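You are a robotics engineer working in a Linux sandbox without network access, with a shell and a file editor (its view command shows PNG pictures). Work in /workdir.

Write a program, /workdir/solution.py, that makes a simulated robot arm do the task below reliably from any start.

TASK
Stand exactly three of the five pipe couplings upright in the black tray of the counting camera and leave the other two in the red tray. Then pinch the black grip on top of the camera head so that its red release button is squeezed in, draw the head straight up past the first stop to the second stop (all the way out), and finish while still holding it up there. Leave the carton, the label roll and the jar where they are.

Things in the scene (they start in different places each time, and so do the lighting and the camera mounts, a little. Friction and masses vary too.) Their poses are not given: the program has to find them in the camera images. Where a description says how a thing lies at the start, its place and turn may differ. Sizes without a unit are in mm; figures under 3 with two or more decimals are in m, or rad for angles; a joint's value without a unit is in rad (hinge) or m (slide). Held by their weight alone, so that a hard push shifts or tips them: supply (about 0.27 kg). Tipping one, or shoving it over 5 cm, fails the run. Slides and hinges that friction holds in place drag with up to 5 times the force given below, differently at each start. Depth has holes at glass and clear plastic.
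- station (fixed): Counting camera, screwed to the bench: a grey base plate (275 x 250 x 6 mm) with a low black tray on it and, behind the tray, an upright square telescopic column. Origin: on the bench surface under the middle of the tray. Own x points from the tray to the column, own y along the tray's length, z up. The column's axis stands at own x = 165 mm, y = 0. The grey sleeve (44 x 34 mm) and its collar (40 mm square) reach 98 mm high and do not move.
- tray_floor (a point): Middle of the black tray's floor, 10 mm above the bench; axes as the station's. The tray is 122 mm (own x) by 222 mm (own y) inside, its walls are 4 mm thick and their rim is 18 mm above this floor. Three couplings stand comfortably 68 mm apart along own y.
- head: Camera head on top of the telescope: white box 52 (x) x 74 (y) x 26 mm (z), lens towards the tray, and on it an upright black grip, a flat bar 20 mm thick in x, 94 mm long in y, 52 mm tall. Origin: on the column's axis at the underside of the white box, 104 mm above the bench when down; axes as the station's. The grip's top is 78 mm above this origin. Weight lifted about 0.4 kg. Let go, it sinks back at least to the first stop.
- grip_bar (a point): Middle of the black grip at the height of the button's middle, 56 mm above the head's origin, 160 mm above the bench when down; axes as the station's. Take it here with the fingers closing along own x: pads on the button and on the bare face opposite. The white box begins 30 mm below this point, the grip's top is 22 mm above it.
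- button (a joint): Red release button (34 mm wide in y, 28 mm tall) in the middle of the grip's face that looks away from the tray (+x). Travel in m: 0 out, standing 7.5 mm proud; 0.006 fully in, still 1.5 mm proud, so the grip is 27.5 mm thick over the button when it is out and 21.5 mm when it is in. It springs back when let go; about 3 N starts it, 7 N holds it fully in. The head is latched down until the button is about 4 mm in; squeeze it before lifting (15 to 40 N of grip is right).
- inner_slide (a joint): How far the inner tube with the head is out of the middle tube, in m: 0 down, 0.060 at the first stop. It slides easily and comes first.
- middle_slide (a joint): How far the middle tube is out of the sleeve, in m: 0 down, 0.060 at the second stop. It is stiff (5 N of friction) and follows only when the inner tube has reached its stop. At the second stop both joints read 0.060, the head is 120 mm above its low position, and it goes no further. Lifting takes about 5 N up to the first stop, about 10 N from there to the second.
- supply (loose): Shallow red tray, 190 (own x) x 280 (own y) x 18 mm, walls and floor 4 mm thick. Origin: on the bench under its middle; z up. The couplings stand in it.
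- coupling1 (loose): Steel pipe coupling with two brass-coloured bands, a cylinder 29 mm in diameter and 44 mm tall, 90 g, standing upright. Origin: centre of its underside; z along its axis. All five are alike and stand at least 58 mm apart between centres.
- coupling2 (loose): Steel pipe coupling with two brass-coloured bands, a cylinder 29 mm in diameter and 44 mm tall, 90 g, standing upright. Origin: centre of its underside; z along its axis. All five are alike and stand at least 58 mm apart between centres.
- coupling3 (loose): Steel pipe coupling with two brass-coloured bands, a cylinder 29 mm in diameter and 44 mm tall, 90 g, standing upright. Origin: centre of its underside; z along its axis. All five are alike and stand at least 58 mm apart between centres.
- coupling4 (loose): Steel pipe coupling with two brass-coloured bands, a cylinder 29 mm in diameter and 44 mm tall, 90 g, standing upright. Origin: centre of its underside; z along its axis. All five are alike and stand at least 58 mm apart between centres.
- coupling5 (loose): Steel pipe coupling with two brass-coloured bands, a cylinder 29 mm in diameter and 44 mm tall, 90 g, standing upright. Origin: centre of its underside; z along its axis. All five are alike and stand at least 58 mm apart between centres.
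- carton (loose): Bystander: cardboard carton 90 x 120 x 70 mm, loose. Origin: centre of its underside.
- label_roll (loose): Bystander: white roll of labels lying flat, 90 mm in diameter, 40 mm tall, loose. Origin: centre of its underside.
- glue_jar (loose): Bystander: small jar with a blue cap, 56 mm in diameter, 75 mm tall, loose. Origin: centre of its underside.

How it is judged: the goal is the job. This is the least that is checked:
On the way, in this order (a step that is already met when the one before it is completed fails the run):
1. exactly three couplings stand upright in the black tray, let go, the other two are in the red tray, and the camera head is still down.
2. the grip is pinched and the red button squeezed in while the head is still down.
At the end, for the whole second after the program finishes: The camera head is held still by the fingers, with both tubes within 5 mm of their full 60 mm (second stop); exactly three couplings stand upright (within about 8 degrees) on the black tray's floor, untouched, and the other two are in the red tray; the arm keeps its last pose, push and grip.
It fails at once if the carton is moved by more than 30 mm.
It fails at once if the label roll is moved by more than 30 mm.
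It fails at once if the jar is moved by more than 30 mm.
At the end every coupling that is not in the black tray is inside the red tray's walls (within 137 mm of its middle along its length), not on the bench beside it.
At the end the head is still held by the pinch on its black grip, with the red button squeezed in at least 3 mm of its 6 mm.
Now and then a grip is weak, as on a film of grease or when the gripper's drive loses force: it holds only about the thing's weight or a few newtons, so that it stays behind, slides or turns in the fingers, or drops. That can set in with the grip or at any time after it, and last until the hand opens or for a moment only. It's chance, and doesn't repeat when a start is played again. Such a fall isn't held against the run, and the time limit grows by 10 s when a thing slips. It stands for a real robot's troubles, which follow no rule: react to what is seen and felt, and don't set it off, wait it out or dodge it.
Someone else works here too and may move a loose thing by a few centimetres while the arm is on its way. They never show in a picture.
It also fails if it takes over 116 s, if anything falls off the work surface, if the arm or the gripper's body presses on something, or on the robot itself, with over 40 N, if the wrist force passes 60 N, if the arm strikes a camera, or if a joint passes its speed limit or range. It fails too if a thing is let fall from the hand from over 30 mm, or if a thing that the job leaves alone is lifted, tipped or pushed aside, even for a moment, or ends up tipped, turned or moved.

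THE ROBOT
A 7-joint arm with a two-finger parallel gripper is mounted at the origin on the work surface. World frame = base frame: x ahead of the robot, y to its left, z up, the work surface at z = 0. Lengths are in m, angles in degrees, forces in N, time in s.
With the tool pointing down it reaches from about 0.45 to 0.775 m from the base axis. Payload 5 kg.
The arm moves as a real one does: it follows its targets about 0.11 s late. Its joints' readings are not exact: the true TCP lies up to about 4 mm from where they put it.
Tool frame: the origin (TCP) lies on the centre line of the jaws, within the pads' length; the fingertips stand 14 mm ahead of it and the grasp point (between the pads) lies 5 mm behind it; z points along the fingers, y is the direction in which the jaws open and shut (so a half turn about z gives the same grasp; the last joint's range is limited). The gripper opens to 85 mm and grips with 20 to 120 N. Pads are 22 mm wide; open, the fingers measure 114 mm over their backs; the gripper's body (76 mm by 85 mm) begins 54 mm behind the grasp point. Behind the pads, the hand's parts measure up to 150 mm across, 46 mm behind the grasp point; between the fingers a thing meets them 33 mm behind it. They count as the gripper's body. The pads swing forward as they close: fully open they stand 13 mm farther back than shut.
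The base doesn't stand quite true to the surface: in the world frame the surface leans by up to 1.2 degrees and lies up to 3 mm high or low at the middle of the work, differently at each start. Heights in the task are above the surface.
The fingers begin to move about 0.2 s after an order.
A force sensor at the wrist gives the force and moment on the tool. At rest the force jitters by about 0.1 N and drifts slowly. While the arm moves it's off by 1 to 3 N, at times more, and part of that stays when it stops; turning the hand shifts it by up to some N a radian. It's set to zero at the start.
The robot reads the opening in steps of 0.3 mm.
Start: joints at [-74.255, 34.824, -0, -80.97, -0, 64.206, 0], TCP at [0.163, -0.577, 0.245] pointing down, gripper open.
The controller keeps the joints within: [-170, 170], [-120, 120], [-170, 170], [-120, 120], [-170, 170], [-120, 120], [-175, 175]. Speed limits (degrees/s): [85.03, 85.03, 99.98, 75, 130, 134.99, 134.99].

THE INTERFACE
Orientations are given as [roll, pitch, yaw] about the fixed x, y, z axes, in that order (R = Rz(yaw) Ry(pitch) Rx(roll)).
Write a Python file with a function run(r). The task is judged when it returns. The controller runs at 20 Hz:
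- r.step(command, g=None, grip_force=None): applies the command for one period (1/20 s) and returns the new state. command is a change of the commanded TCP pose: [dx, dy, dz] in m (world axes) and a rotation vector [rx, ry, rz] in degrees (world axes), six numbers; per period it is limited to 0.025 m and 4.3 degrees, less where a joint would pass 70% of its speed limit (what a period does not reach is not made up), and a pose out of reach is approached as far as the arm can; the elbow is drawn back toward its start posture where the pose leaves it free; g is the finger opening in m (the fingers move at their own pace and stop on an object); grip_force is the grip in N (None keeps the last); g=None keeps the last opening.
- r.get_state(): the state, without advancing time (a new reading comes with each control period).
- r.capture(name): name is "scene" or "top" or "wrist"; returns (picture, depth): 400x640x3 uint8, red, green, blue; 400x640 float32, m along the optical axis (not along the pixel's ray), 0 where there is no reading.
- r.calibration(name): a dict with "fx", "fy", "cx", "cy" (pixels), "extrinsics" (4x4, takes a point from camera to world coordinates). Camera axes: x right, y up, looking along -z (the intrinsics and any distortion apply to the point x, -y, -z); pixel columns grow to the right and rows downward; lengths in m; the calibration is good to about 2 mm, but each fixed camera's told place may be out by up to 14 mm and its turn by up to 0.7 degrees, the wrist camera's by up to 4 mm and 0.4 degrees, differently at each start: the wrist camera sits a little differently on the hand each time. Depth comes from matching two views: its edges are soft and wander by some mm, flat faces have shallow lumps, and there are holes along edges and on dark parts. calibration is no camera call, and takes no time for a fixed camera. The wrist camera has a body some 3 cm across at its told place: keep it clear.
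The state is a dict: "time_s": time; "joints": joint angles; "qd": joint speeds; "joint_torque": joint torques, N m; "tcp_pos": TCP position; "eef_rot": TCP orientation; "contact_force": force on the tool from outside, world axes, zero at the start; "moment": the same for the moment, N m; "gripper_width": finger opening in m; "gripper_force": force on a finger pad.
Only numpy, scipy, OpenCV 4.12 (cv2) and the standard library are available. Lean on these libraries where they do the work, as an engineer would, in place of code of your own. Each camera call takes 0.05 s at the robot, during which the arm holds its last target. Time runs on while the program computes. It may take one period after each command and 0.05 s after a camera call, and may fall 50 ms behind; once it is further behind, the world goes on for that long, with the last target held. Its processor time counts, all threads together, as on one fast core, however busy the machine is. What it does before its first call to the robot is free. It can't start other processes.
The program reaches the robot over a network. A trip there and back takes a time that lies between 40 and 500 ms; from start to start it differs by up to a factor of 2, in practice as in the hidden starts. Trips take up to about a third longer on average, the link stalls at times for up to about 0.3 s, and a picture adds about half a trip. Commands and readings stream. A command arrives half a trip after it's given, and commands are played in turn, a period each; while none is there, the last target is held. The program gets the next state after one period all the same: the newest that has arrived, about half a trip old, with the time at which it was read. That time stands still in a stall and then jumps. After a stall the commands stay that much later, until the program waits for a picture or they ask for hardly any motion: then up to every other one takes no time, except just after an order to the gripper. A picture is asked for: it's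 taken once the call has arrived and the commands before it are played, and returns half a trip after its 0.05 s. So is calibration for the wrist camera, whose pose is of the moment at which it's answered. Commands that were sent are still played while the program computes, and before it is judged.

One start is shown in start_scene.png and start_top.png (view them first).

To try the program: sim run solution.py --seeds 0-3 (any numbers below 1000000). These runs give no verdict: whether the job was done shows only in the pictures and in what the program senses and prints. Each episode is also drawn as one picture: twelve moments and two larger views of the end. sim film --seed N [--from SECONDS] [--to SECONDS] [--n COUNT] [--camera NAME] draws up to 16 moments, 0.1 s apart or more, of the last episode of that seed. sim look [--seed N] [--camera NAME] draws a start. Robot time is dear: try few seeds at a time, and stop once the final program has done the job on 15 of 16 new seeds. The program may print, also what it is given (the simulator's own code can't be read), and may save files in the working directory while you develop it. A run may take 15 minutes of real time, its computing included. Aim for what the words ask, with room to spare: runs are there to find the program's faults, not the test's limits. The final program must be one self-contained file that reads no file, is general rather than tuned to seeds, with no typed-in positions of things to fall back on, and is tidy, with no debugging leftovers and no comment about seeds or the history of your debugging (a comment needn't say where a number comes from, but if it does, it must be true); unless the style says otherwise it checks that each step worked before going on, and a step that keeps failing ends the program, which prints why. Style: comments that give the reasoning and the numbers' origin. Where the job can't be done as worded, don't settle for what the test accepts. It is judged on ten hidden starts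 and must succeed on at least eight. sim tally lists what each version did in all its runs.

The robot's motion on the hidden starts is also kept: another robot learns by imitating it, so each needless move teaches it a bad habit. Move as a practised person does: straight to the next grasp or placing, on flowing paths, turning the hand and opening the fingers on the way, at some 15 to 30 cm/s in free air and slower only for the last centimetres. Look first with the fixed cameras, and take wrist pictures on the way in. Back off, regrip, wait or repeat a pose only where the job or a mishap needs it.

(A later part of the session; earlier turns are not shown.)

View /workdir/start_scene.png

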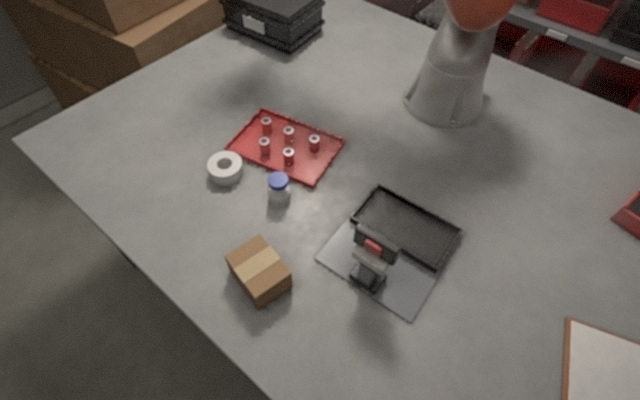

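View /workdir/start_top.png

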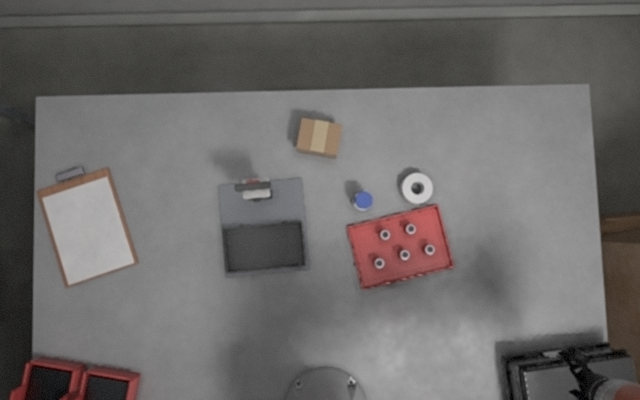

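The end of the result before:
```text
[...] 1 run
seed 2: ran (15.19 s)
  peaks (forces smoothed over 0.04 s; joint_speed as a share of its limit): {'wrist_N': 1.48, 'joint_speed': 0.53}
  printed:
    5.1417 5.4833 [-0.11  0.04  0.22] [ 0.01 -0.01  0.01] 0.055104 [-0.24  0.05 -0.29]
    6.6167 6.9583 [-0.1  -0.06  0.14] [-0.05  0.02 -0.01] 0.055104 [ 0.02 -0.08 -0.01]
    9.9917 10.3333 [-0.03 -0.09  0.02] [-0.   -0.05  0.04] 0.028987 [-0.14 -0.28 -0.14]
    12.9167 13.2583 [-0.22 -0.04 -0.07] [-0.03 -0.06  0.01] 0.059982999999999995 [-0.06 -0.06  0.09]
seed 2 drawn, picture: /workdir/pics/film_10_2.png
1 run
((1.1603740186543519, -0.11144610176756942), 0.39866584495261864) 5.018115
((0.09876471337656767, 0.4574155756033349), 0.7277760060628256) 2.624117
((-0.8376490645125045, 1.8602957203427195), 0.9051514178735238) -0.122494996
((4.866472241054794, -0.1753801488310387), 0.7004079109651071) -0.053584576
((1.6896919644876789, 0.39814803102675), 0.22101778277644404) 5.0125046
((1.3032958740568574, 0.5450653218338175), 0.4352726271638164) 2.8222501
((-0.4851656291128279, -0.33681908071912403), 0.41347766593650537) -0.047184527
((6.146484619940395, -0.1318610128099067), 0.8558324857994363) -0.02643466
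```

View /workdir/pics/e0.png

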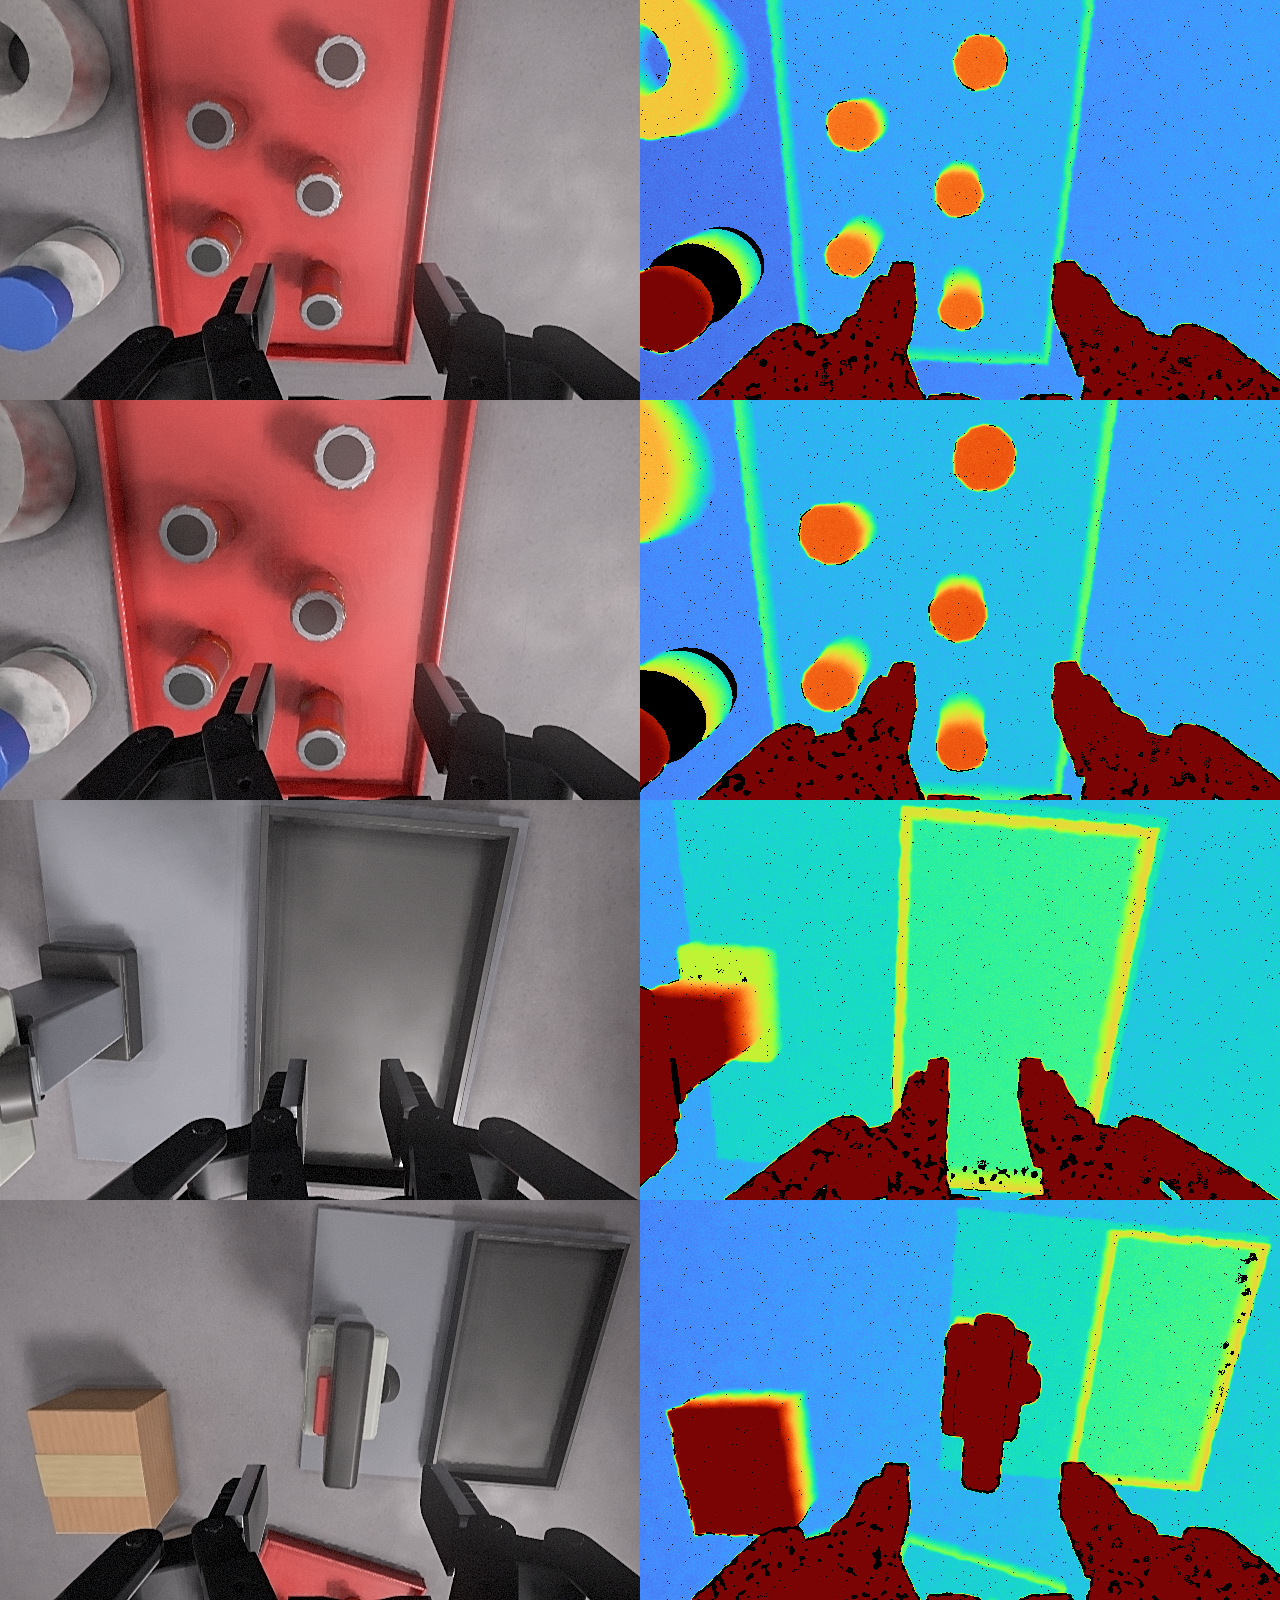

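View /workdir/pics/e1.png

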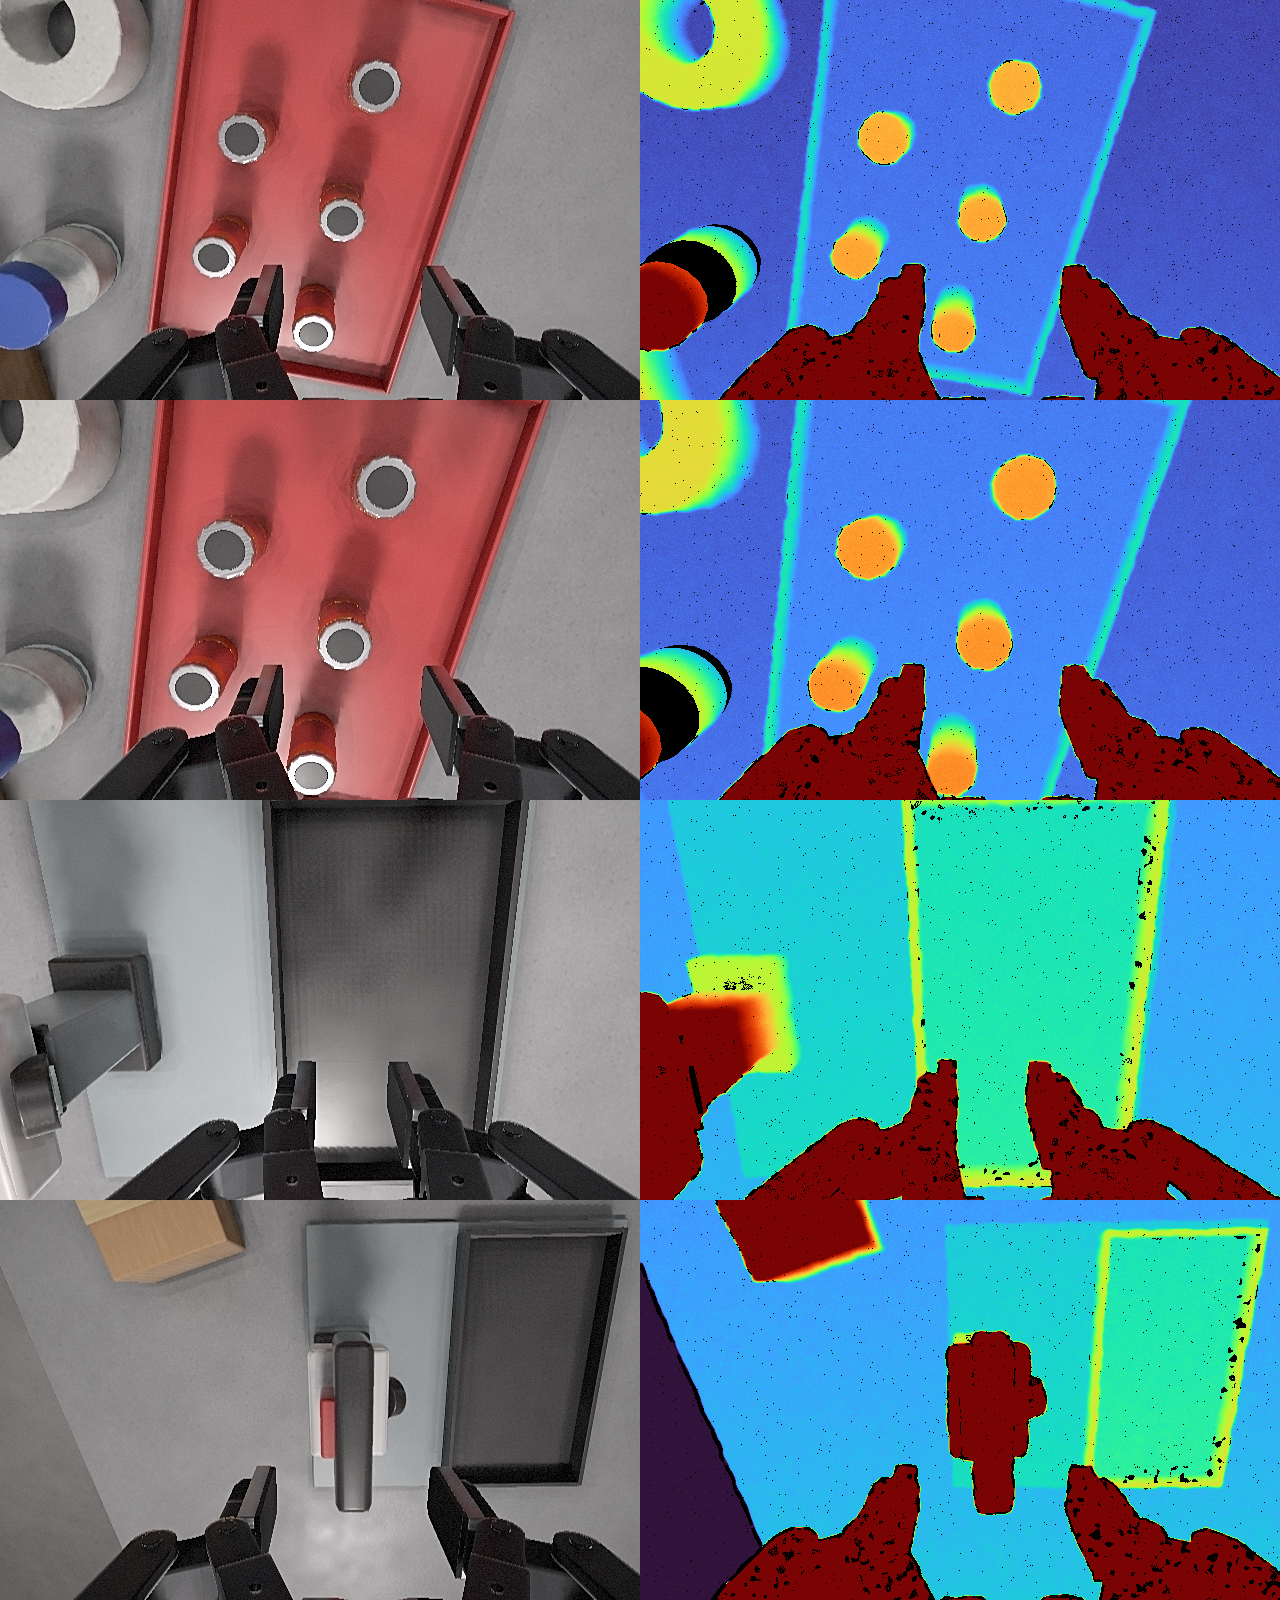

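```bash
cd /workdir; cat > solution.py <<'E'
"""Stand three couplings in the counting camera's tray, then draw its head up to the second stop.

The top camera gives the layout. Each grasp and each placing is then corrected from one wrist
picture on the way in. The hand points down and, where there is room, closes along the station's
own x throughout: that suits the row of couplings and the grip alike, so it hardly has to turn.

Lengths are in m, angles in rad, forces in N. A "height" is measured from the bench, and a planar
pose is (x, y, yaw). Sizes of things and of the hand are those of the task description.
"""
from dataclasses import dataclass

import cv2
import numpy as np
from scipy import ndimage, optimize
from scipy.spatial.transform import Rotation

# The things.
DIAMETER, LENGTH = 0.029, 0.044
RED_HALF, RED_FLOOR, RED_RIM = np.array([0.093, 0.138]), 0.004, 0.018        # to mid-wall
BLACK_HALF, BLACK_FLOOR, BLACK_RIM = np.array([0.063, 0.113]), 0.010, 0.028  # to mid-wall
PLATE_HALF, PLATE_X, PLATE_TOP = np.array([0.1375, 0.125]), 0.0625, 0.006    # own x as pictured
SLOT_PITCH = 0.068
COLUMN_X = 0.165
GRIP_TOP, GRIP_BELOW_TOP = 0.182, 0.022   # top with the head down; button's middle below the top
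PINCHED = 0.0215                          # grip's thickness with the button fully in
STROKE = 0.120

# The hand.
TIP, GRASP_POINT = 0.013, 0.005   # tips ahead of the TCP (14 mm shut, less on a thing); pads behind
FINGER = 0.0145                   # (114 - 85) / 2
SPARE = 0.026                     # opening beyond a thing's width: 13 mm of play on either side
OPEN = DIAMETER + SPARE
COUPLING_FORCE = 25.0             # ample for 0.9 N of weight, yet it slides rather than jams
HEAD_FORCE = 40.0                 # top of the advised range: the middle tube may drag with 25 N

# Motion.
PERIOD = 0.05
SPEED, SLOW, ACCEL = 0.27, 0.05, 0.8
TURN_ARM = 0.22                   # m of path per rad of turn: 70 deg/s at full speed
INNER_REACH, OUTER_REACH = 0.44, 0.78
CARRY = 0.100                     # TCP height at which a held coupling clears others by 16 mm
BUMP = 10.0                       # well above the force sensor's 3 N of error in motion


class Failure(Exception):
    """A step that cannot be done; the message says why."""


# ---------------------------------------------------------------- geometry

def to_own(xy, pose):
    c, s = np.cos(pose[2]), np.sin(pose[2])
    return (np.asarray(xy) - pose[:2]) @ np.array([[c, -s], [s, c]])


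def to_world(xy, pose):
    c, s = np.cos(pose[2]), np.sin(pose[2])
    return np.asarray(xy) @ np.array([[c, s], [-s, c]]) + pose[:2]


def box_distance(own, half):
    """Signed distance from a centred rectangle's outline, negative inside."""
    dx, dy = np.abs(own[..., 0]) - half[0], np.abs(own[..., 1]) - half[1]
    return np.hypot(np.maximum(dx, 0), np.maximum(dy, 0)) + np.minimum(np.maximum(dx, dy), 0)


def inside(xy, pose, half):
    own = to_own(xy, pose)
    return (np.abs(own[..., 0]) < half[0]) & (np.abs(own[..., 1]) < half[1])


def nearest_half_turn(yaw, near):
    """A half turn gives the same grasp: take the one nearest to `near`."""
    return near + (yaw - near + np.pi / 2) % np.pi - np.pi / 2


def plane_z(plane, xy):
    return np.asarray(xy) @ plane[:2] + plane[2]


def fit_plane(points, plane, bands):
    """Refit z = a x + b y + c to the points that lie within ever narrower bands around it."""
    terms = np.c_[points[:, :2], np.ones(len(points))]
    plane = plane + [0, 0, np.median(points[:, 2] - terms @ plane)]
    for band in bands:
        near = np.abs(points[:, 2] - terms @ plane) < band
        plane = np.linalg.lstsq(terms[near], points[near, 2], rcond=None)[0]
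    return plane


def fit_rim(xy, half, pose):
    """Fit a tray's outline to rim points; whatever they leave open stays as in `pose`."""
    xy = xy[box_distance(to_own(xy, pose), half) < 0.05]
    if len(xy) < 100:
        return pose
    xy, start = xy[::len(xy) // 500 + 1], pose

    def misfit(p):
        return np.r_[box_distance(to_own(xy, p), half), 0.1 * (p - start) * [1, 1, 0.1]]

    for scale in (0.012, 0.003):   # first wide enough to catch the rim, then a wall's thickness
        pose = optimize.least_squares(misfit, pose, loss="cauchy", f_scale=scale,
                                      x_scale=[1, 1, 8], xtol=1e-4, max_nfev=25).x
    return pose


def clusters(xy, cell):
    """Index arrays of the groups of points that hang together when seen from above."""
    if len(xy) == 0:
        return []
    cells = tuple(((xy - xy.min(0)) / cell).astype(int).T)
    grid = np.zeros((cells[0].max() + 1, cells[1].max() + 1), bool)
    grid[cells] = True
    labels = ndimage.label(grid, np.ones((3, 3)))[0][cells]
    return [index[0] for index in ndimage.value_indices(labels).values()]


def outline(xy):
    """Smallest rectangle around points: centre, long side, short side, long side's direction."""
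    centre, (a, b), angle = cv2.minAreaRect((xy * 1000).astype(np.float32))
    return (np.array(centre) / 1000, max(a, b) / 1000, min(a, b) / 1000,
            np.radians(angle + (90 if b > a else 0)))


def middle(values):
    """Middle of an extent, which holes in the depth do not shift as they would the mean."""
    return np.percentile(values, [3, 97], axis=0).mean(0)


def camera_points(depth, lens):
    rows, cols = np.indices(depth.shape, np.float32)
    return np.dstack([(cols - lens["cx"]) / lens["fx"] * depth,
                      (lens["cy"] - rows) / lens["fy"] * depth, -depth])


def transform(points, matrix):
    return points @ matrix[:3, :3].T + matrix[:3, 3]


def is_red(colours):
    return colours[..., 0] > 1.5 * np.maximum(colours[..., 1], colours[..., 2])


# ---------------------------------------------------------------- the arm

def time_path(corners, speed, slow_end):
    """Poses (x, y, z, yaw), one per period, along a polyline with its corners rounded."""
    scale = np.array([1, 1, 1, TURN_ARM])
    corners = np.array(corners) * scale
    along = np.r_[0, np.cumsum(np.linalg.norm(np.diff(corners, axis=0), axis=1) + 1e-9)]
    even = np.linspace(0, along[-1], int(along[-1] / 0.002) + 5)
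    path = np.column_stack([np.interp(even, along, c) for c in corners.T])
    # A running mean over 30 mm either way rounds the corners; mirroring keeps the ends in place.
    pad = min(15, len(path) // 3)
    path = np.pad(path, ((pad, pad), (0, 0)), "reflect", reflect_type="odd")
    path = ndimage.uniform_filter1d(path, 2 * pad + 1, axis=0)[pad:-pad]

    steps = np.linalg.norm(np.diff(path, axis=0), axis=1) + 1e-9
    s = np.r_[0, np.cumsum(steps)]
    bend = np.linalg.norm(np.gradient(np.gradient(path, s, axis=0), s, axis=0), axis=1)
    limit = np.minimum(speed, np.sqrt(1.5 * ACCEL / (bend + 1e-6)))
    limit[s > s[-1] - slow_end] = min(SLOW, speed)
    limit[[0, -1]] = 0
    # The fastest speed from which every limit, behind or ahead, is met at ACCEL.
    v = np.sqrt(np.min(limit ** 2 + 2 * ACCEL * np.abs(s[:, None] - s), axis=1))
    t = np.r_[0, np.cumsum(2 * steps / (v[1:] + v[:-1]))]
    ticks = np.linspace(0, t[-1], int(np.ceil(t[-1] / PERIOD)) + 1)[1:]
    return np.column_stack([np.interp(ticks, t, c) for c in path.T]) / scale


class Arm:
    """Keeps the commanded pose (x, y, z, yaw; pointing down) and moves it along smooth paths."""

    def __init__(self, robot):
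        self.robot = robot
        self.state = robot.get_state()
        self.adopt_measured_pose()
        self.rest_force = np.zeros(3)

    @property
    def width(self):
        return self.state["gripper_width"]

    @property
    def force(self):
        return self.state["contact_force"] - self.rest_force

    def tool_frame(self):
        frame = np.eye(4)
        frame[:3, :3] = Rotation.from_euler("xyz", self.state["eef_rot"], degrees=True).as_matrix()
        frame[:3, 3] = self.state["tcp_pos"]
        return frame

    def adopt_measured_pose(self):
        self.turn = Rotation.from_matrix(self.tool_frame()[:3, :3])
        yaw = np.radians(self.state["eef_rot"][2])
        self.pose = np.r_[self.state["tcp_pos"], yaw - 2 * np.pi * (yaw > np.pi / 2)]

    def step(self, pose=None, opening=None, grip=None):
        pose = self.pose if pose is None else np.array(pose)
        turn = Rotation.from_euler("xyz", [np.pi, 0, pose[3]])
        command = np.r_[pose[:3] - self.pose[:3], (turn * self.turn.inv()).as_rotvec(degrees=True)]
        self.state = self.robot.step(command, g=opening, grip_force=grip)
        self.pose, self.turn = pose, turn

    def follow(self, corners, opening=None, slow_end=0.0, speed=SPEED, holding=0.0):
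        """Flow through the corners. Stops, and returns False, if the fingers shut below
        `holding`: what they held has gone."""
        for pose in time_path([self.pose, *corners], speed, slow_end):
            stride = pose - self.pose
            self.step(pose, opening)
            if self.width < holding:
                for share in (0.75, 0.5, 0.25):
                    self.step(self.pose + share * stride)
                return False
        return True

    def descend(self, corners, opening=None):
        """Go down, the last 15 mm slowly. On a bump, unload it and return False."""
        for pose in time_path([self.pose, *corners], 0.15, 0.015):
            self.step(pose, opening)
            if np.linalg.norm(self.force) > BUMP:
                self.follow([np.r_[self.state["tcp_pos"] + [0, 0, 0.001], self.pose[3]]])
                return False
        return True

    def wait_for(self, done, opening, grip=None):
        """Order the fingers and hold still until done(), or for the 1.5 s they need at most."""
        for _ in range(30):
            self.step(opening=opening, grip=grip)
            if done():
                return True
        return False

    def close(self, grip):
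        """Shut the fingers until they press and have stopped, or have met nothing."""
        widths = []

        def done():
            widths.append(self.width)
            stopped = len(widths) > 1 and abs(widths[-1] - widths[-2]) < 0.0004
            return self.width < 0.012 or (stopped and self.state["gripper_force"] > 0.5 * grip)

        self.wait_for(done, 0.0, grip)

    def release(self, opening):
        free = min(self.width + 0.005, opening - 0.002)
        if not self.wait_for(lambda: self.width > free, opening):
            raise Failure("the fingers do not open")

    def picture(self, loaded=False):
        """A wrist picture, once the arm has made up its lag of two periods."""
        self.step()
        self.step()
        colours, depth = self.robot.capture("wrist")
        self.state = self.robot.get_state()
        if not loaded:
            self.rest_force = self.state["contact_force"]
            # The controller drops what a period cannot reach, so the sum of commands may be off.
            if np.linalg.norm(self.state["tcp_pos"] - self.pose[:3]) > 0.002:
                self.adopt_measured_pose()
        return colours, depth


# ---------------------------------------------------------------- what is where

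@dataclass(eq=False)
class Coupling:
    xy: np.ndarray
    top: float              # height of its highest part
    upright: bool = True
    axis: float = 0.0       # direction of a fallen one
    seen: bool = False      # in the latest wrist picture
    lost: bool = False      # last known at xy, but no longer there


class World:
    """The bench plane, both trays, the couplings and all that stands tall, as last seen."""

    def __init__(self, robot, arm):
        self.arm = arm
        self.lens = robot.calibration("wrist")
        self.mount = np.linalg.inv(arm.tool_frame()) @ self.lens["extrinsics"]
        self.aligned = False
        self.read_layout(*robot.capture("top"), robot.calibration("top"))

    def read_layout(self, colours, depth, lens):
        points = transform(camera_points(depth, lens), lens["extrinsics"])
        radius = np.hypot(points[..., 0], points[..., 1])
        # The work lies ahead of the robot and about within reach; the arm is parked to the side.
        work = ((depth > 0) & (radius > 0.28) & (radius < 0.88)
                & (points[..., 0] > 0.55 * radius) & (np.abs(points[..., 2]) < 0.25))
        points, colours = points[work], colours[work]
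        self.plane = fit_plane(points[::5], np.zeros(3), (0.02, 0.008, 0.004))
        xy = points[:, :2]
        height = points[:, 2] - plane_z(self.plane, xy)
        self.tall = np.c_[xy, height][height > 0.06][::3]

        red = xy[is_red(colours) & (height < 0.03)]
        shapes = [outline(red[i]) for i in clusters(red, 0.006)]
        shapes = [s for s in shapes if abs(s[1] - 0.28) < 0.04 and abs(s[2] - 0.19) < 0.04]
        if not shapes:
            raise Failure("the top camera shows no red tray")
        self.red = np.r_[shapes[0][0], shapes[0][3] + np.pi / 2]

        raised = np.flatnonzero(inside(xy, self.red, RED_HALF - 0.008) & (height > 0.027))
        blobs = sorted(clusters(xy[raised], 0.005), key=len, reverse=True)[:5]
        if len(blobs) < 5:
            raise Failure("the top camera shows fewer than five couplings")
        self.couplings = [Coupling(xy[raised[i]].mean(0), RED_FLOOR + LENGTH) for i in blobs]

        # The grip is the only thing of its height, and the tray lies around it at a known
        # distance: try every direction for the one in which an outline stands above the bench.
        grip = xy[np.abs(height - GRIP_TOP) < 0.02]
        if len(grip) < 20:
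            raise Failure("the top camera shows no camera head")
        column = np.median(grip[max(clusters(grip, 0.008), key=len)], axis=0)
        rim = xy[(height > 0.016) & (height < 0.034) & ~inside(xy, self.red, RED_HALF + 0.01)]
        poses = [np.r_[column - COLUMN_X * np.array([np.cos(a), np.sin(a)]), a]
                 for a in np.radians(np.arange(-180, 180, 3))]
        votes = [np.sum(np.abs(box_distance(to_own(rim, p), BLACK_HALF)) < 0.008) for p in poses]
        if max(votes) < 100:
            raise Failure("the top camera shows no black tray")
        self.black = fit_rim(rim, BLACK_HALF, poses[np.argmax(votes)])

    def floor(self, xy):
        """Height of what a thing at xy would stand on. The black tray's is taken a little wide,
        so that its rim never rises more than 18 mm above this."""
        plate = np.r_[to_world([PLATE_X, 0], self.black), self.black[2]]
        return np.select([inside(xy, self.black, BLACK_HALF + 0.012), inside(xy, plate, PLATE_HALF),
                          inside(xy, self.red, RED_HALF)], [BLACK_FLOOR, PLATE_TOP, RED_FLOOR])

    def pose_at(self, xy, height, yaw):
        return np.r_[xy, plane_z(self.plane, xy) + height, yaw]

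    def height_of(self, pose):
        return pose[2] - plane_z(self.plane, pose[:2])

    def in_red(self, coupling):
        return bool(inside(coupling.xy, self.red, RED_HALF - 0.008))

    def in_black(self, coupling):
        return bool(inside(coupling.xy, self.black, BLACK_HALF - 0.008))

    def placed(self):
        return [c for c in self.couplings if self.in_black(c) and c.upright and not c.lost]

    def look(self, held=None, loaded=False):
        """Take a wrist picture and bring everything that it shows up to date."""
        colours, depth = self.arm.picture(loaded)
        # Points on a step in depth float between the two surfaces and belong to neither.
        kernel = np.ones((3, 3), np.uint8)
        step = cv2.dilate(depth, kernel) - cv2.erode(np.where(depth > 0, depth, 9), kernel)
        good = (depth > 0) & (step < 0.015)
        in_tool = transform(camera_points(depth, self.lens)[good], self.mount)
        if not self.aligned:
            in_tool[:, 1] -= self.centre_on_fingers(in_tool)
        own = inside(in_tool[:, :2], np.zeros(3), (0.05, 0.09)) & (in_tool[:, 2] < 0.02)
        if held:
            own |= inside(in_tool[:, :2], np.zeros(3), (0.035, 0.03)) & (in_tool[:, 2] < 0.05)
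        self.near_hand = in_tool[own]
        points = transform(in_tool[~own], self.arm.tool_frame())
        on_bench = points[:, 2] > -0.05
        points, colours = points[on_bench], colours[good][~own][on_bench]

        xy, sample = points[:, :2], points[::23].copy()
        sample[:, 2] -= self.floor(sample[:, :2])
        self.plane = fit_plane(sample, self.plane, (0.008, 0.004, 0.002, 0.002))
        height = points[:, 2] - plane_z(self.plane, xy)
        raised = height > 0.012
        xy, height, red = xy[raised], height[raised], is_red(colours[raised])
        self.points = np.c_[xy, height]

        found = self.find_upright(xy, height)
        if not self.aligned:
            self.align_layout(found)
        loose = np.ones(len(xy), bool)
        for coupling in found:
            loose &= np.linalg.norm(xy - coupling.xy, axis=1) > DIAMETER / 2 + 0.005
        self.red = fit_rim(xy[loose & red & (height < RED_RIM + 0.003)], RED_HALF, self.red)
        self.black = fit_rim(xy[loose & ~red & (np.abs(height - BLACK_RIM + 0.002) < 0.004)],
                             BLACK_HALF, self.black)
        found += self.find_fallen(xy[loose], height[loose])
        self.match([c for c in self.couplings if c is not held], found, depth)

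    def centre_on_fingers(self, in_tool):
        """The camera's mount may be 4 mm out. Along the closing direction, where that matters,
        the pads' inner faces show by how much: they lie evenly about the TCP."""
        x, y, z = in_tool.T
        pads = (np.abs(x) < 0.006) & (np.abs(z + 0.008) < 0.010)
        faces = [y[pads & (np.abs(y - side * self.arm.width / 2) < 0.007)] for side in (1, -1)]
        shift = np.mean([np.median(f) for f in faces]) if min(map(len, faces)) > 30 else 0.0
        self.mount[1, 3] -= shift
        return shift

    def align_layout(self, found):
        """The top camera's layout is out by a common shift, which the couplings reveal."""
        self.aligned = True
        if len(found) < 3:
            return
        known = np.array([c.xy for c in self.couplings])
        shift = np.median([f.xy - known[np.argmin(np.linalg.norm(known - f.xy, axis=1))]
                           for f in found], axis=0)
        for place in (self.red, self.black, self.tall, *(c.xy for c in self.couplings)):
            place[..., :2] += shift

    def find_upright(self, xy, height):
        """Level discs of a coupling's size, 44 mm above the floor (the label roll is 40 mm)."""
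        above = height - self.floor(xy)
        level = np.flatnonzero((above > LENGTH - 0.007) & (above < LENGTH + 0.008))
        found = []
        for group in clusters(xy[level], 0.002):
            group = level[group]
            centre, long, short, direction = outline(xy[group])
            if not DIAMETER - 0.007 < short < DIAMETER + 0.008:
                continue
            if long < DIAMETER + 0.009:
                discs = [group]
            elif abs(long - 2 * DIAMETER - 0.003) < 0.007:   # two that touch
                side = to_own(xy[group], np.r_[centre, direction])[:, 0] > 0
                discs = [group[side], group[~side]]
            else:
                continue
            for disc in discs:
                low, top, high = np.percentile(above[disc], [35, 65, 95])
                if len(disc) > 80 and top > LENGTH - 0.0025 and high - low < 0.004:
                    found.append(Coupling(middle(xy[disc]), np.percentile(height[disc], 65)))
        return found

    def find_fallen(self, xy, height):
        """Whatever else of a coupling's size rises above the rims: one that lies or leans."""
        above = height - self.floor(xy)
        raised = np.flatnonzero(above > 0.0215)
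        found = []
        for group in clusters(xy[raised], 0.002):
            group = raised[group]
            centre, long, short, direction = outline(xy[group])
            low, top = np.percentile(above[group], [10, 97])
            if (len(group) > 150 and 0.034 < long < 0.058 and 0.018 < short < 0.036
                    and 0.025 < top < 0.054 and top - low > 0.003):
                found.append(Coupling(centre, np.percentile(height[group], 97), False, direction))
        return found

    def match(self, known, found, depth):
        """Pair what was found with the known couplings; none moves unseen by more than some cm."""
        for coupling in known:
            coupling.seen = False
        cost = np.array([[0.05 if c.lost else min(np.linalg.norm(c.xy - f.xy), 0.08)
                          for f in found] for c in known])
        for i, j in zip(*optimize.linear_sum_assignment(cost)):
            if cost[i, j] < 0.08:
                vars(known[i]).update(vars(found[j]), seen=True)
        to_camera = np.linalg.inv(self.arm.tool_frame() @ self.mount)
        for coupling in known:
            x, y, z = transform(self.pose_at(coupling.xy, coupling.top, 0)[:3], to_camera)
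            col = int(self.lens["cx"] - self.lens["fx"] * x / z)
            row = int(self.lens["cy"] + self.lens["fy"] * y / z)
            if not coupling.seen and 5 <= row < depth.shape[0] - 5 and 5 <= col < depth.shape[1] - 5:
                # The camera sees right through the place where it should be.
                coupling.lost |= np.percentile(depth[row - 5:row + 6, col - 5:col + 6], 25) > 0.02 - z

    def hang(self, coupling):
        """How far the held coupling reaches below the TCP, and whether it is still upright enough
        to stand (it tips at 33 degrees). None if the picture does not show it."""
        x, y, z = self.near_hand.T
        between = self.near_hand[(np.abs(y) < 0.009) & (np.abs(x) < 0.035) & (z > -0.032)]
        if len(between) < 300:
            return None
        top = between[between[:, 2] < np.percentile(between[:, 2], 5) + 0.008]
        if not coupling.upright:
            return np.percentile(top[:, 2], 20) + DIAMETER, False
        centre = middle(top[:, :2])
        face = fit_plane(top[np.abs(top[:, 0] - centre[0]) < 0.009], np.zeros(3), (0.004, 0.0015))
        lean = np.arctan(abs(face[0]))
        return (plane_z(face, centre) + LENGTH * np.cos(lean) + DIAMETER / 2 * np.sin(lean),
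                lean < np.radians(20))

    def grip(self):
        """Place and height of the middle of the grip's top face, or None."""
        points = np.r_[self.points[:, :2]], self.points[:, 2]
        own, height = to_own(points[0], self.black), points[1]
        near = inside(own, np.array([COLUMN_X, 0, 0]), (0.025, 0.065)) & (height > GRIP_TOP - 0.01)
        if near.sum() < 300:
            return None
        top = np.percentile(height[near], 80)
        face = near & (np.abs(height - top) < 0.003)
        return to_world(middle(own[face]), self.black), np.median(height[face])

    def head_rise(self):
        """How far the held head is up: its grip's top shows between the camera and the fingers."""
        x, y, z = self.near_hand.T
        bar = (np.abs(y) < 0.006) & (x > 0.02) & (x < 0.04)
        if bar.sum() < 100:
            return None
        below_tcp = np.median(z[bar])
        rise = self.height_of(self.arm.state["tcp_pos"]) - below_tcp - GRIP_TOP
        return rise, below_tcp + GRIP_BELOW_TOP + GRASP_POINT


# ---------------------------------------------------------------- the job

class Job:
    def __init__(self, robot):
        self.arm = Arm(robot)
        self.world = World(robot, self.arm)

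    @property
    def yaw(self):
        """The hand's yaw for closing along the station's own x."""
        return nearest_half_turn(self.world.black[2] + np.pi / 2, -np.pi / 2)

    def travel(self, xy, height, yaw, opening=None, holding=0.0):
        """Rise out of the tray and go over to (xy, height), bowing the straight line only as far
        as the arm's inner reach and the tall things on the way demand."""
        world, start = self.world, self.arm.pose
        first = max(world.height_of(start), CARRY)
        u = np.linspace(0, 1, 41)
        bow = np.sin(np.pi * u)
        line = start[:2] + np.outer(u, xy - start[:2])
        radius = np.linalg.norm(line, axis=1)
        short = min(INNER_REACH, radius[0], radius[-1]) - radius
        line *= (1 + max(np.max(short[1:-1] / bow[1:-1]), 0) * bow / radius)[:, None]
        yaws = start[3] + u * (yaw - start[3])

        def least_height(pose):
            # Half sizes of fingers and body, with 25 mm to spare; the body begins 51 mm up.
            fingers = inside(world.tall[:, :2], pose, (0.045, 0.070))
            body = inside(world.tall[:, :2], pose, (0.065, 0.100))
            reach = (0.032 if holding else TIP) + 0.02
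            return max(np.max(world.tall[fingers, 2] + reach, initial=0),
                       np.max(world.tall[body, 2] - 0.03, initial=0))

        heights = first + u * (height - first)
        least = np.array([least_height(p) for p in np.c_[line, yaws]])
        arch = np.clip(np.max((least - heights)[1:-1] / bow[1:-1]), 0, 0.5)
        heights = np.minimum(heights + arch * bow, np.maximum(heights, least.max()))
        corners = [world.pose_at(*p) for p in zip(line, heights, yaws)]
        return self.arm.follow(corners, opening, holding=holding)

    def plan_grasp(self, coupling):
        """Yaw, width and TCP height with room for the fingers, turning as little as possible."""
        world = self.world
        if coupling.upright:   # pads on the upper 27 mm, so that it hangs straight
            options = [(self.yaw + a, DIAMETER, coupling.top - depth)
                       for depth in (0.027, 0.020) for a in np.radians(np.arange(-90, 90, 10))]
        else:                  # across it, or end to end if it has rolled against something
            options = [(nearest_half_turn(coupling.axis + a, self.yaw), width, coupling.top - depth)
                       for depth in (0.023, 0.018) for a, width in ((0, DIAMETER), (np.pi / 2, LENGTH))]
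        own = to_own(world.points[::3, :2], np.r_[coupling.xy, coupling.axis])
        itself = (np.linalg.norm(own, axis=1) < DIAMETER / 2 + 0.005 if coupling.upright else
                  box_distance(own, (LENGTH / 2, DIAMETER / 2)) < 0.004)
        around = world.points[::3][~itself & (np.linalg.norm(own, axis=1) < 0.1)]
        # The hand may hide neighbours, so their last known outlines count as well.
        ring = DIAMETER / 2 * np.array([[np.cos(a), np.sin(a)] for a in np.arange(12) * np.pi / 6])
        around = np.vstack([around, world.tall] + [np.c_[c.xy + ring, np.full(12, c.top)]
                           for c in world.couplings if c is not coupling and not c.lost])

        def score(option):
            yaw, width, tips = option
            own = to_own(around[:, :2], np.r_[coupling.xy, yaw])
            fingers = box_distance(own, (0.013, (width + SPARE) / 2 + FINGER))
            body = box_distance(own, (0.040, 0.075))
            room = min(np.min(fingers[around[:, 2] > tips - 0.002], initial=0.007),
                       np.min(body[around[:, 2] > tips + 0.05], initial=0.007))
            return room - 0.002 * abs(yaw - self.yaw) - 0.2 * tips - 0.1 * width

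        yaw, width, tips = max(options, key=score)
        return yaw, width, tips + TIP

    def pick(self, coupling):
        """Fetch a coupling. Returns how far it reaches below the TCP, or None after a miss."""
        arm, world = self.arm, self.world
        if not 0.40 < np.linalg.norm(coupling.xy) < OUTER_REACH:
            raise Failure("a coupling has come to rest out of reach")
        self.travel(coupling.xy, CARRY, self.yaw, OPEN)
        world.look()
        if not coupling.seen:
            print("the coupling is not where it was")
            coupling.lost = True
            return None
        if not coupling.upright and world.in_red(coupling):
            return None
        yaw, width, height = self.plan_grasp(coupling)
        above = world.pose_at(coupling.xy, coupling.top + TIP + 0.025, yaw)
        if not arm.descend([above, world.pose_at(coupling.xy, height, yaw)], width + SPARE):
            print("a finger met something on the way down")
            return None
        arm.close(COUPLING_FORCE)
        if abs(arm.width - width) > 0.006:
            print("the fingers did not close on the coupling")
            arm.release(width + SPARE)
            return None
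        return height - coupling.top + (LENGTH if coupling.upright else DIAMETER)

    def free_spot(self, held, in_black):
        """Where to set the held coupling down."""
        world = self.world
        if in_black:
            # Far slot first, so that nothing is carried over a placed one; the row moves outward
            # by up to 15 mm if the tray is at the edge of the reach. Odd places come last.
            side = np.sign(to_own(world.red[:2], world.black)[1])
            ends = to_world([[0, -SLOT_PITCH], [0, SLOT_PITCH]], world.black)
            x = np.clip(INNER_REACH + 0.01 - np.linalg.norm(ends, axis=1).min(), 0, 0.015)
            ys = side * np.r_[-SLOT_PITCH, 0, SLOT_PITCH, np.linspace(-0.085, 0.085, 35)]
            spots, enough = to_world(np.c_[np.full(len(ys), x), ys], world.black), 0.052
        else:
            grid = np.mgrid[-0.04:0.041:0.02, -0.09:0.091:0.015].reshape(2, -1).T
            spots, enough = to_world(grid[np.argsort(np.hypot(*grid.T))], world.red), 0.075
            spots = spots[np.linalg.norm(spots, axis=1) > INNER_REACH]
        room = np.min([np.linalg.norm(spots - c.xy, axis=1) for c in world.couplings
                       if c is not held], axis=0)
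        return spots[np.argmax(np.minimum(room, enough))]

    def place(self, coupling, hang, in_black):
        """Carry the held coupling over and set it down; a slip leaves it marked as lost."""
        arm, world = self.arm, self.world
        holding = arm.width - 0.006
        kept = self.travel(self.free_spot(coupling, in_black), CARRY - 0.005, self.yaw,
                           holding=holding)
        if kept:
            world.look(held=coupling)
            seen = world.hang(coupling)
            kept = seen is not None and arm.width > holding
        if not kept:
            print("the coupling slipped out of the fingers")
            coupling.xy, coupling.lost = arm.state["tcp_pos"][:2].copy(), True
            return
        hang, coupling.upright = seen
        if in_black and not coupling.upright:
            print("the coupling has turned in the fingers and goes back to the red tray")
            self.place(coupling, hang, False)
            return
        spot = self.free_spot(coupling, in_black)
        floor = BLACK_FLOOR if in_black else RED_FLOOR
        above = world.pose_at(spot, min(floor + hang + 0.04, world.height_of(arm.pose)), self.yaw)
        arm.descend([above, world.pose_at(spot, floor + hang, self.yaw)])
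        coupling.xy, coupling.lost = spot, arm.width < holding
        coupling.top = floor + (LENGTH if coupling.upright else DIAMETER)
        arm.release(holding + 0.006 + SPARE)

    def search(self):
        """Look for a lost coupling from higher up: where it was last, then to either side."""
        world = self.world
        last = next(c.xy for c in world.couplings if c.lost)
        for offset in ([0, 0], [0.04, 0.12], [0.04, -0.14], [0.14, 0.0], [-0.05, 0.25], [-0.05, -0.28]):
            xy = last + offset
            xy *= np.clip(np.linalg.norm(xy), INNER_REACH, 0.7) / np.linalg.norm(xy)
            self.travel(xy, GRIP_TOP + 0.04, self.yaw, OPEN)
            world.look()
            if not any(c.lost for c in world.couplings):
                return
        raise Failure("a coupling is nowhere to be seen")

    def look_at_grip(self, rise):
        """Go above the grip, from where the whole black tray shows too."""
        world = self.world
        self.travel(to_world([COLUMN_X, 0], world.black), GRIP_TOP + rise + 0.05, self.yaw, OPEN)
        world.look()

    def sort_couplings(self):
        """Ends above the grip, having seen three couplings stand in the black tray."""
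        world = self.world
        for _ in range(14):   # four rounds if all goes well
            if any(c.lost for c in world.couplings):
                self.search()
            placed = world.placed()
            strays = [c for c in world.couplings if c not in placed and not world.in_red(c)]
            stock = [c for c in world.couplings if c.upright and world.in_red(c)]
            if strays or len(placed) > 3:
                coupling = (strays or placed)[0]
            elif len(placed) == 3:
                self.look_at_grip(0.0)
                if world.placed() == placed and all(c.seen for c in placed):
                    return
                for coupling in placed:
                    coupling.lost |= not coupling.seen
                continue
            elif stock:   # the one nearest the black tray has the shortest way and a free one
                coupling = min(stock, key=lambda c: np.linalg.norm(c.xy - world.black[:2]))
            else:
                raise Failure("too few couplings are left standing")
            hang = self.pick(coupling)
            if hang is not None:
                others = [c for c in world.placed() if c is not coupling]
                self.place(coupling, hang, coupling.upright and len(others) < 3)
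        raise Failure("the couplings keep going astray")

    def yielding_step(self, rise):
        """Move along the column while giving way to sideways force: the head cannot."""
        arm, plane = self.arm, self.world.plane
        side = arm.force[:2]
        excess = side - np.clip(side, -3.0, 3.0)
        give = np.clip(0.00015 * excess, -0.004, 0.004) * PERIOD
        arm.step(arm.pose + np.r_[give - rise * plane[:2], rise, 0])
        if np.linalg.norm(arm.force) > 48.0:
            raise Failure("the head is jammed")

    def draw_up(self, distance):
        """Lift to 3 mm short of the stop and feel for the rest. False if the grip is lost."""
        arm = self.arm
        rises = np.diff(time_path([[0, 0, 0, 0], [0, 0, max(distance - 0.003, 0.0005), 0]], 0.08, 0.01)[:, 2],
                        prepend=0)
        for rise in rises:
            self.yielding_step(rise)
            if arm.width < PINCHED - 0.003:
                return False
        drag = -arm.force[2]
        for _ in range(20):
            self.yielding_step(0.006 * PERIOD)
            if -arm.force[2] > drag + 4.0:
                break
        return arm.width > PINCHED - 0.003

    def raise_head(self):
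        arm, world = self.arm, self.world
        for _ in range(4):
            grip = world.grip()
            if grip is None:
                raise Failure("the wrist camera does not show the grip")
            xy, top = grip
            xy = xy + 0.00075 * np.array([np.cos(world.black[2]), np.sin(world.black[2])])
            rise = top - GRIP_TOP if top > GRIP_TOP + 0.003 else 0.0
            down = arm.descend([world.pose_at(xy, top + TIP + 0.015, self.yaw),
                                world.pose_at(xy, top - GRIP_BELOW_TOP - GRASP_POINT, self.yaw)], OPEN)
            if down:
                arm.close(HEAD_FORCE)
            if down and abs(arm.width - PINCHED) < 0.002:
                for _ in range(3):
                    if not self.draw_up(STROKE - rise):
                        break
                    world.look(loaded=True)
                    rise, slip = world.head_rise() or (0.0, np.inf)
                    if slip > 0.02:
                        break
                    if rise > STROKE - 0.003:
                        return
            print("the hold on the grip failed; taking it again")
            arm.release(OPEN)
            self.look_at_grip(max(STROKE / 2, world.height_of(arm.pose) - GRIP_TOP - 0.05))
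        raise Failure("the head cannot be held")


def run(r):
    try:
        job = Job(r)
        job.sort_couplings()
        job.raise_head()
        print("done: three couplings stand in the black tray and the head is held at the second stop")
    except Failure as failure:
        print("stopped:", failure)
E
cat > tail.py <<'E'

# ---- development recorder
import pickle, os, time, traceback
_run = run
class Rec:
    def __init__(s, r): s.r=r; s.log=[]; s.pics=[]; s.cal={}; s.hook=None
    def step(s,c,g=None,grip_force=None):
        if s.hook: c,g,grip_force=s.hook(s,c,g,grip_force)
        st=s.r.step(c,g=g,grip_force=grip_force); s.log.append((np.array(c),g,st)); return st
    def get_state(s): return s.r.get_state()
    def capture(s,n):
        p=s.r.capture(n); s.pics.append((n,p,s.r.get_state())); return p
    def calibration(s,n): s.cal[n]=s.r.calibration(n); return s.cal[n]
def _t(w): return '%.1f'%w.arm.state['time_s']
def _wrap(cls,name,after):
    f=getattr(cls,name)
    def g(self,*a,**k):
        t=time.process_time(); v=f(self,*a,**k); after(self,v,time.process_time()-t,a,k); return v
    setattr(cls,name,g)
def _look(w,v,t,a,k):
    print(_t(w),'look %dms'%(t*1e3),'pl',w.plane*1e3,'R',w.red*[1e3,1e3,57.3],'B',w.black*[1e3,1e3,57.3],' '.join('%s%s%s(%.0f,%.0f,%.0f)'%('U' if c.upright else 'F','+' if c.seen else '-','LOST' if c.lost else '',*c.xy*1e3,c.top*1e3) for c in w.couplings))
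_wrap(World,'look',_look)
_wrap(World,'read_layout',lambda w,v,t,a,k:_look(w,v,t,a,k))
for _n in ('hang','grip','head_rise','centre_on_fingers'):
    _wrap(World,_n,lambda w,v,t,a,k,n=_n:print('   ',n,v if v is None else np.hstack(v if isinstance(v,tuple) else [v])*1e3))
_wrap(Job,'plan_grasp',lambda j,v,t,a,k:print('    grasp dyaw %.0f w %.0f h %.0f'%((v[0]-j.yaw)*57.3,v[1]*1e3,v[2]*1e3)))
_wrap(Arm,'close',lambda s,v,t,a,k:print('    closed %.1f w %.1f gf %.0f'%(s.state['time_s'],s.width*1e3,s.state['gripper_force']),s.force))
_wrap(Arm,'release',lambda s,v,t,a,k:print('    released %.1f maxF %.1f'%(s.state['time_s'],max(np.linalg.norm(l[2]['contact_force']-s.rest_force) for l in s.robot.log[-14:]))))
_wrap(Job,'draw_up',lambda j,v,t,a,k:print('    drawn',_t(j),v,j.arm.force,'w %.1f'%(j.arm.width*1e3)))
HOOK=None
def run(r):
    np.set_printoptions(precision=1,suppress=True,linewidth=200)
    rec=Rec(r); rec.hook=HOOK
    try: _run(rec)
    except Exception: print(traceback.format_exc())
    st=None
    for _ in range(20): st=rec.step(np.zeros(6))
    print('end F',st['contact_force'],'w %.1f'%(st['gripper_width']*1e3))
    rec.capture('scene')
    name='rec/r%d.pkl'%int(time.time()*100%1e7)
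    pickle.dump(dict(log=rec.log,pics=rec.pics,cal=rec.cal),open(name,'wb')); print(name)
E
mkdir -p rec; cat > dev.sh <<'E'
cd /workdir; cat solution.py tail.py $2 > dev.py; sim run dev.py --seeds $1
E
cat > t2.py <<'E'
import pickle,numpy as np,solution as S,time
np.set_printoptions(precision=1,suppress=True,linewidth=200)
class R:
    def __init__(s,d): s.d=d
    def get_state(s): return s.d['s']
    def capture(s,n): return s.d[n]
    def calibration(s,n): return s.d[n+'_c']
for k in range(8):
    t=time.time();j=S.Job(R(pickle.load(open(f'data/g{k}.pkl','rb'))));w=j.world
    print(round(time.time()-t,3),w.red*[1e3,1e3,57.3],w.black*[1e3,1e3,57.3],[c.xy*1e3 for c in w.couplings],len(w.tall))
E
python3 t2.py
```

```text
0.035 [ 521.8 -206.8  186.3] [425.2 166.1 -14.2] [array([ 488.8, -127.8]), array([ 508.7, -277.8]), array([ 553.6, -151.6]), array([ 491. , -201.8]), array([ 560.2, -232.1])] 638
0.035 [495.8 249.2 177.7] [ 408.5 -141.5   12.8] [array([475.3, 247.9]), array([470.9, 327.9]), array([532.9, 206.2]), array([542.3, 288.4]), array([462.5, 177.9])] 608
0.029 [ 445.8 -168.9  170.1] [453.9 181.  -12.7] [array([ 408.6, -235.1]), array([ 426.2, -156.7]), array([ 488.2, -214.2]), array([440.3, -88.1]), array([ 495.9, -132.6])] 583
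0.029 [ 530.2 -144.4  167.1] [522.2 195.7 -12.5] [array([ 505.7, -133.9]), array([526.2, -56.2]), array([ 562.3, -183.4]), array([ 488.8, -213.7]), array([ 585.3, -110.4])] 631
0.027 [466.6 144.5 170.1] [ 415.3 -200.     3.1] [array([507.9,  96.7]), array([444.6, 150.1]), array([459.3, 230.2]), array([424.5,  69.3]), array([515.8, 175.1])] 624
0.026 [ 480.  -255.2  175.6] [497.8 233.9  -4. ] [array([ 513.9, -299.4]), array([ 457.6, -165.1]), array([ 444.5, -331.1]), array([ 462.5, -245.3]), array([ 525.9, -218.3])] 595
0.026 [514.9 187.  189.9] [ 401.7 -192.5   -7.6] [array([480.8, 262.3]), array([560.5, 154.4]), array([549.5, 232.5]), array([490.5, 183.2]), array([502.6, 100.8])] 620
0.026 [534.6 152.4 166.3] [ 422.9 -142.1   -7.6] [array([526.8, 242.2]), array([495.4,  82.1]), array([564. , 111.3]), array([587.1, 180.4]), array([514.2, 161.3])] 628
```

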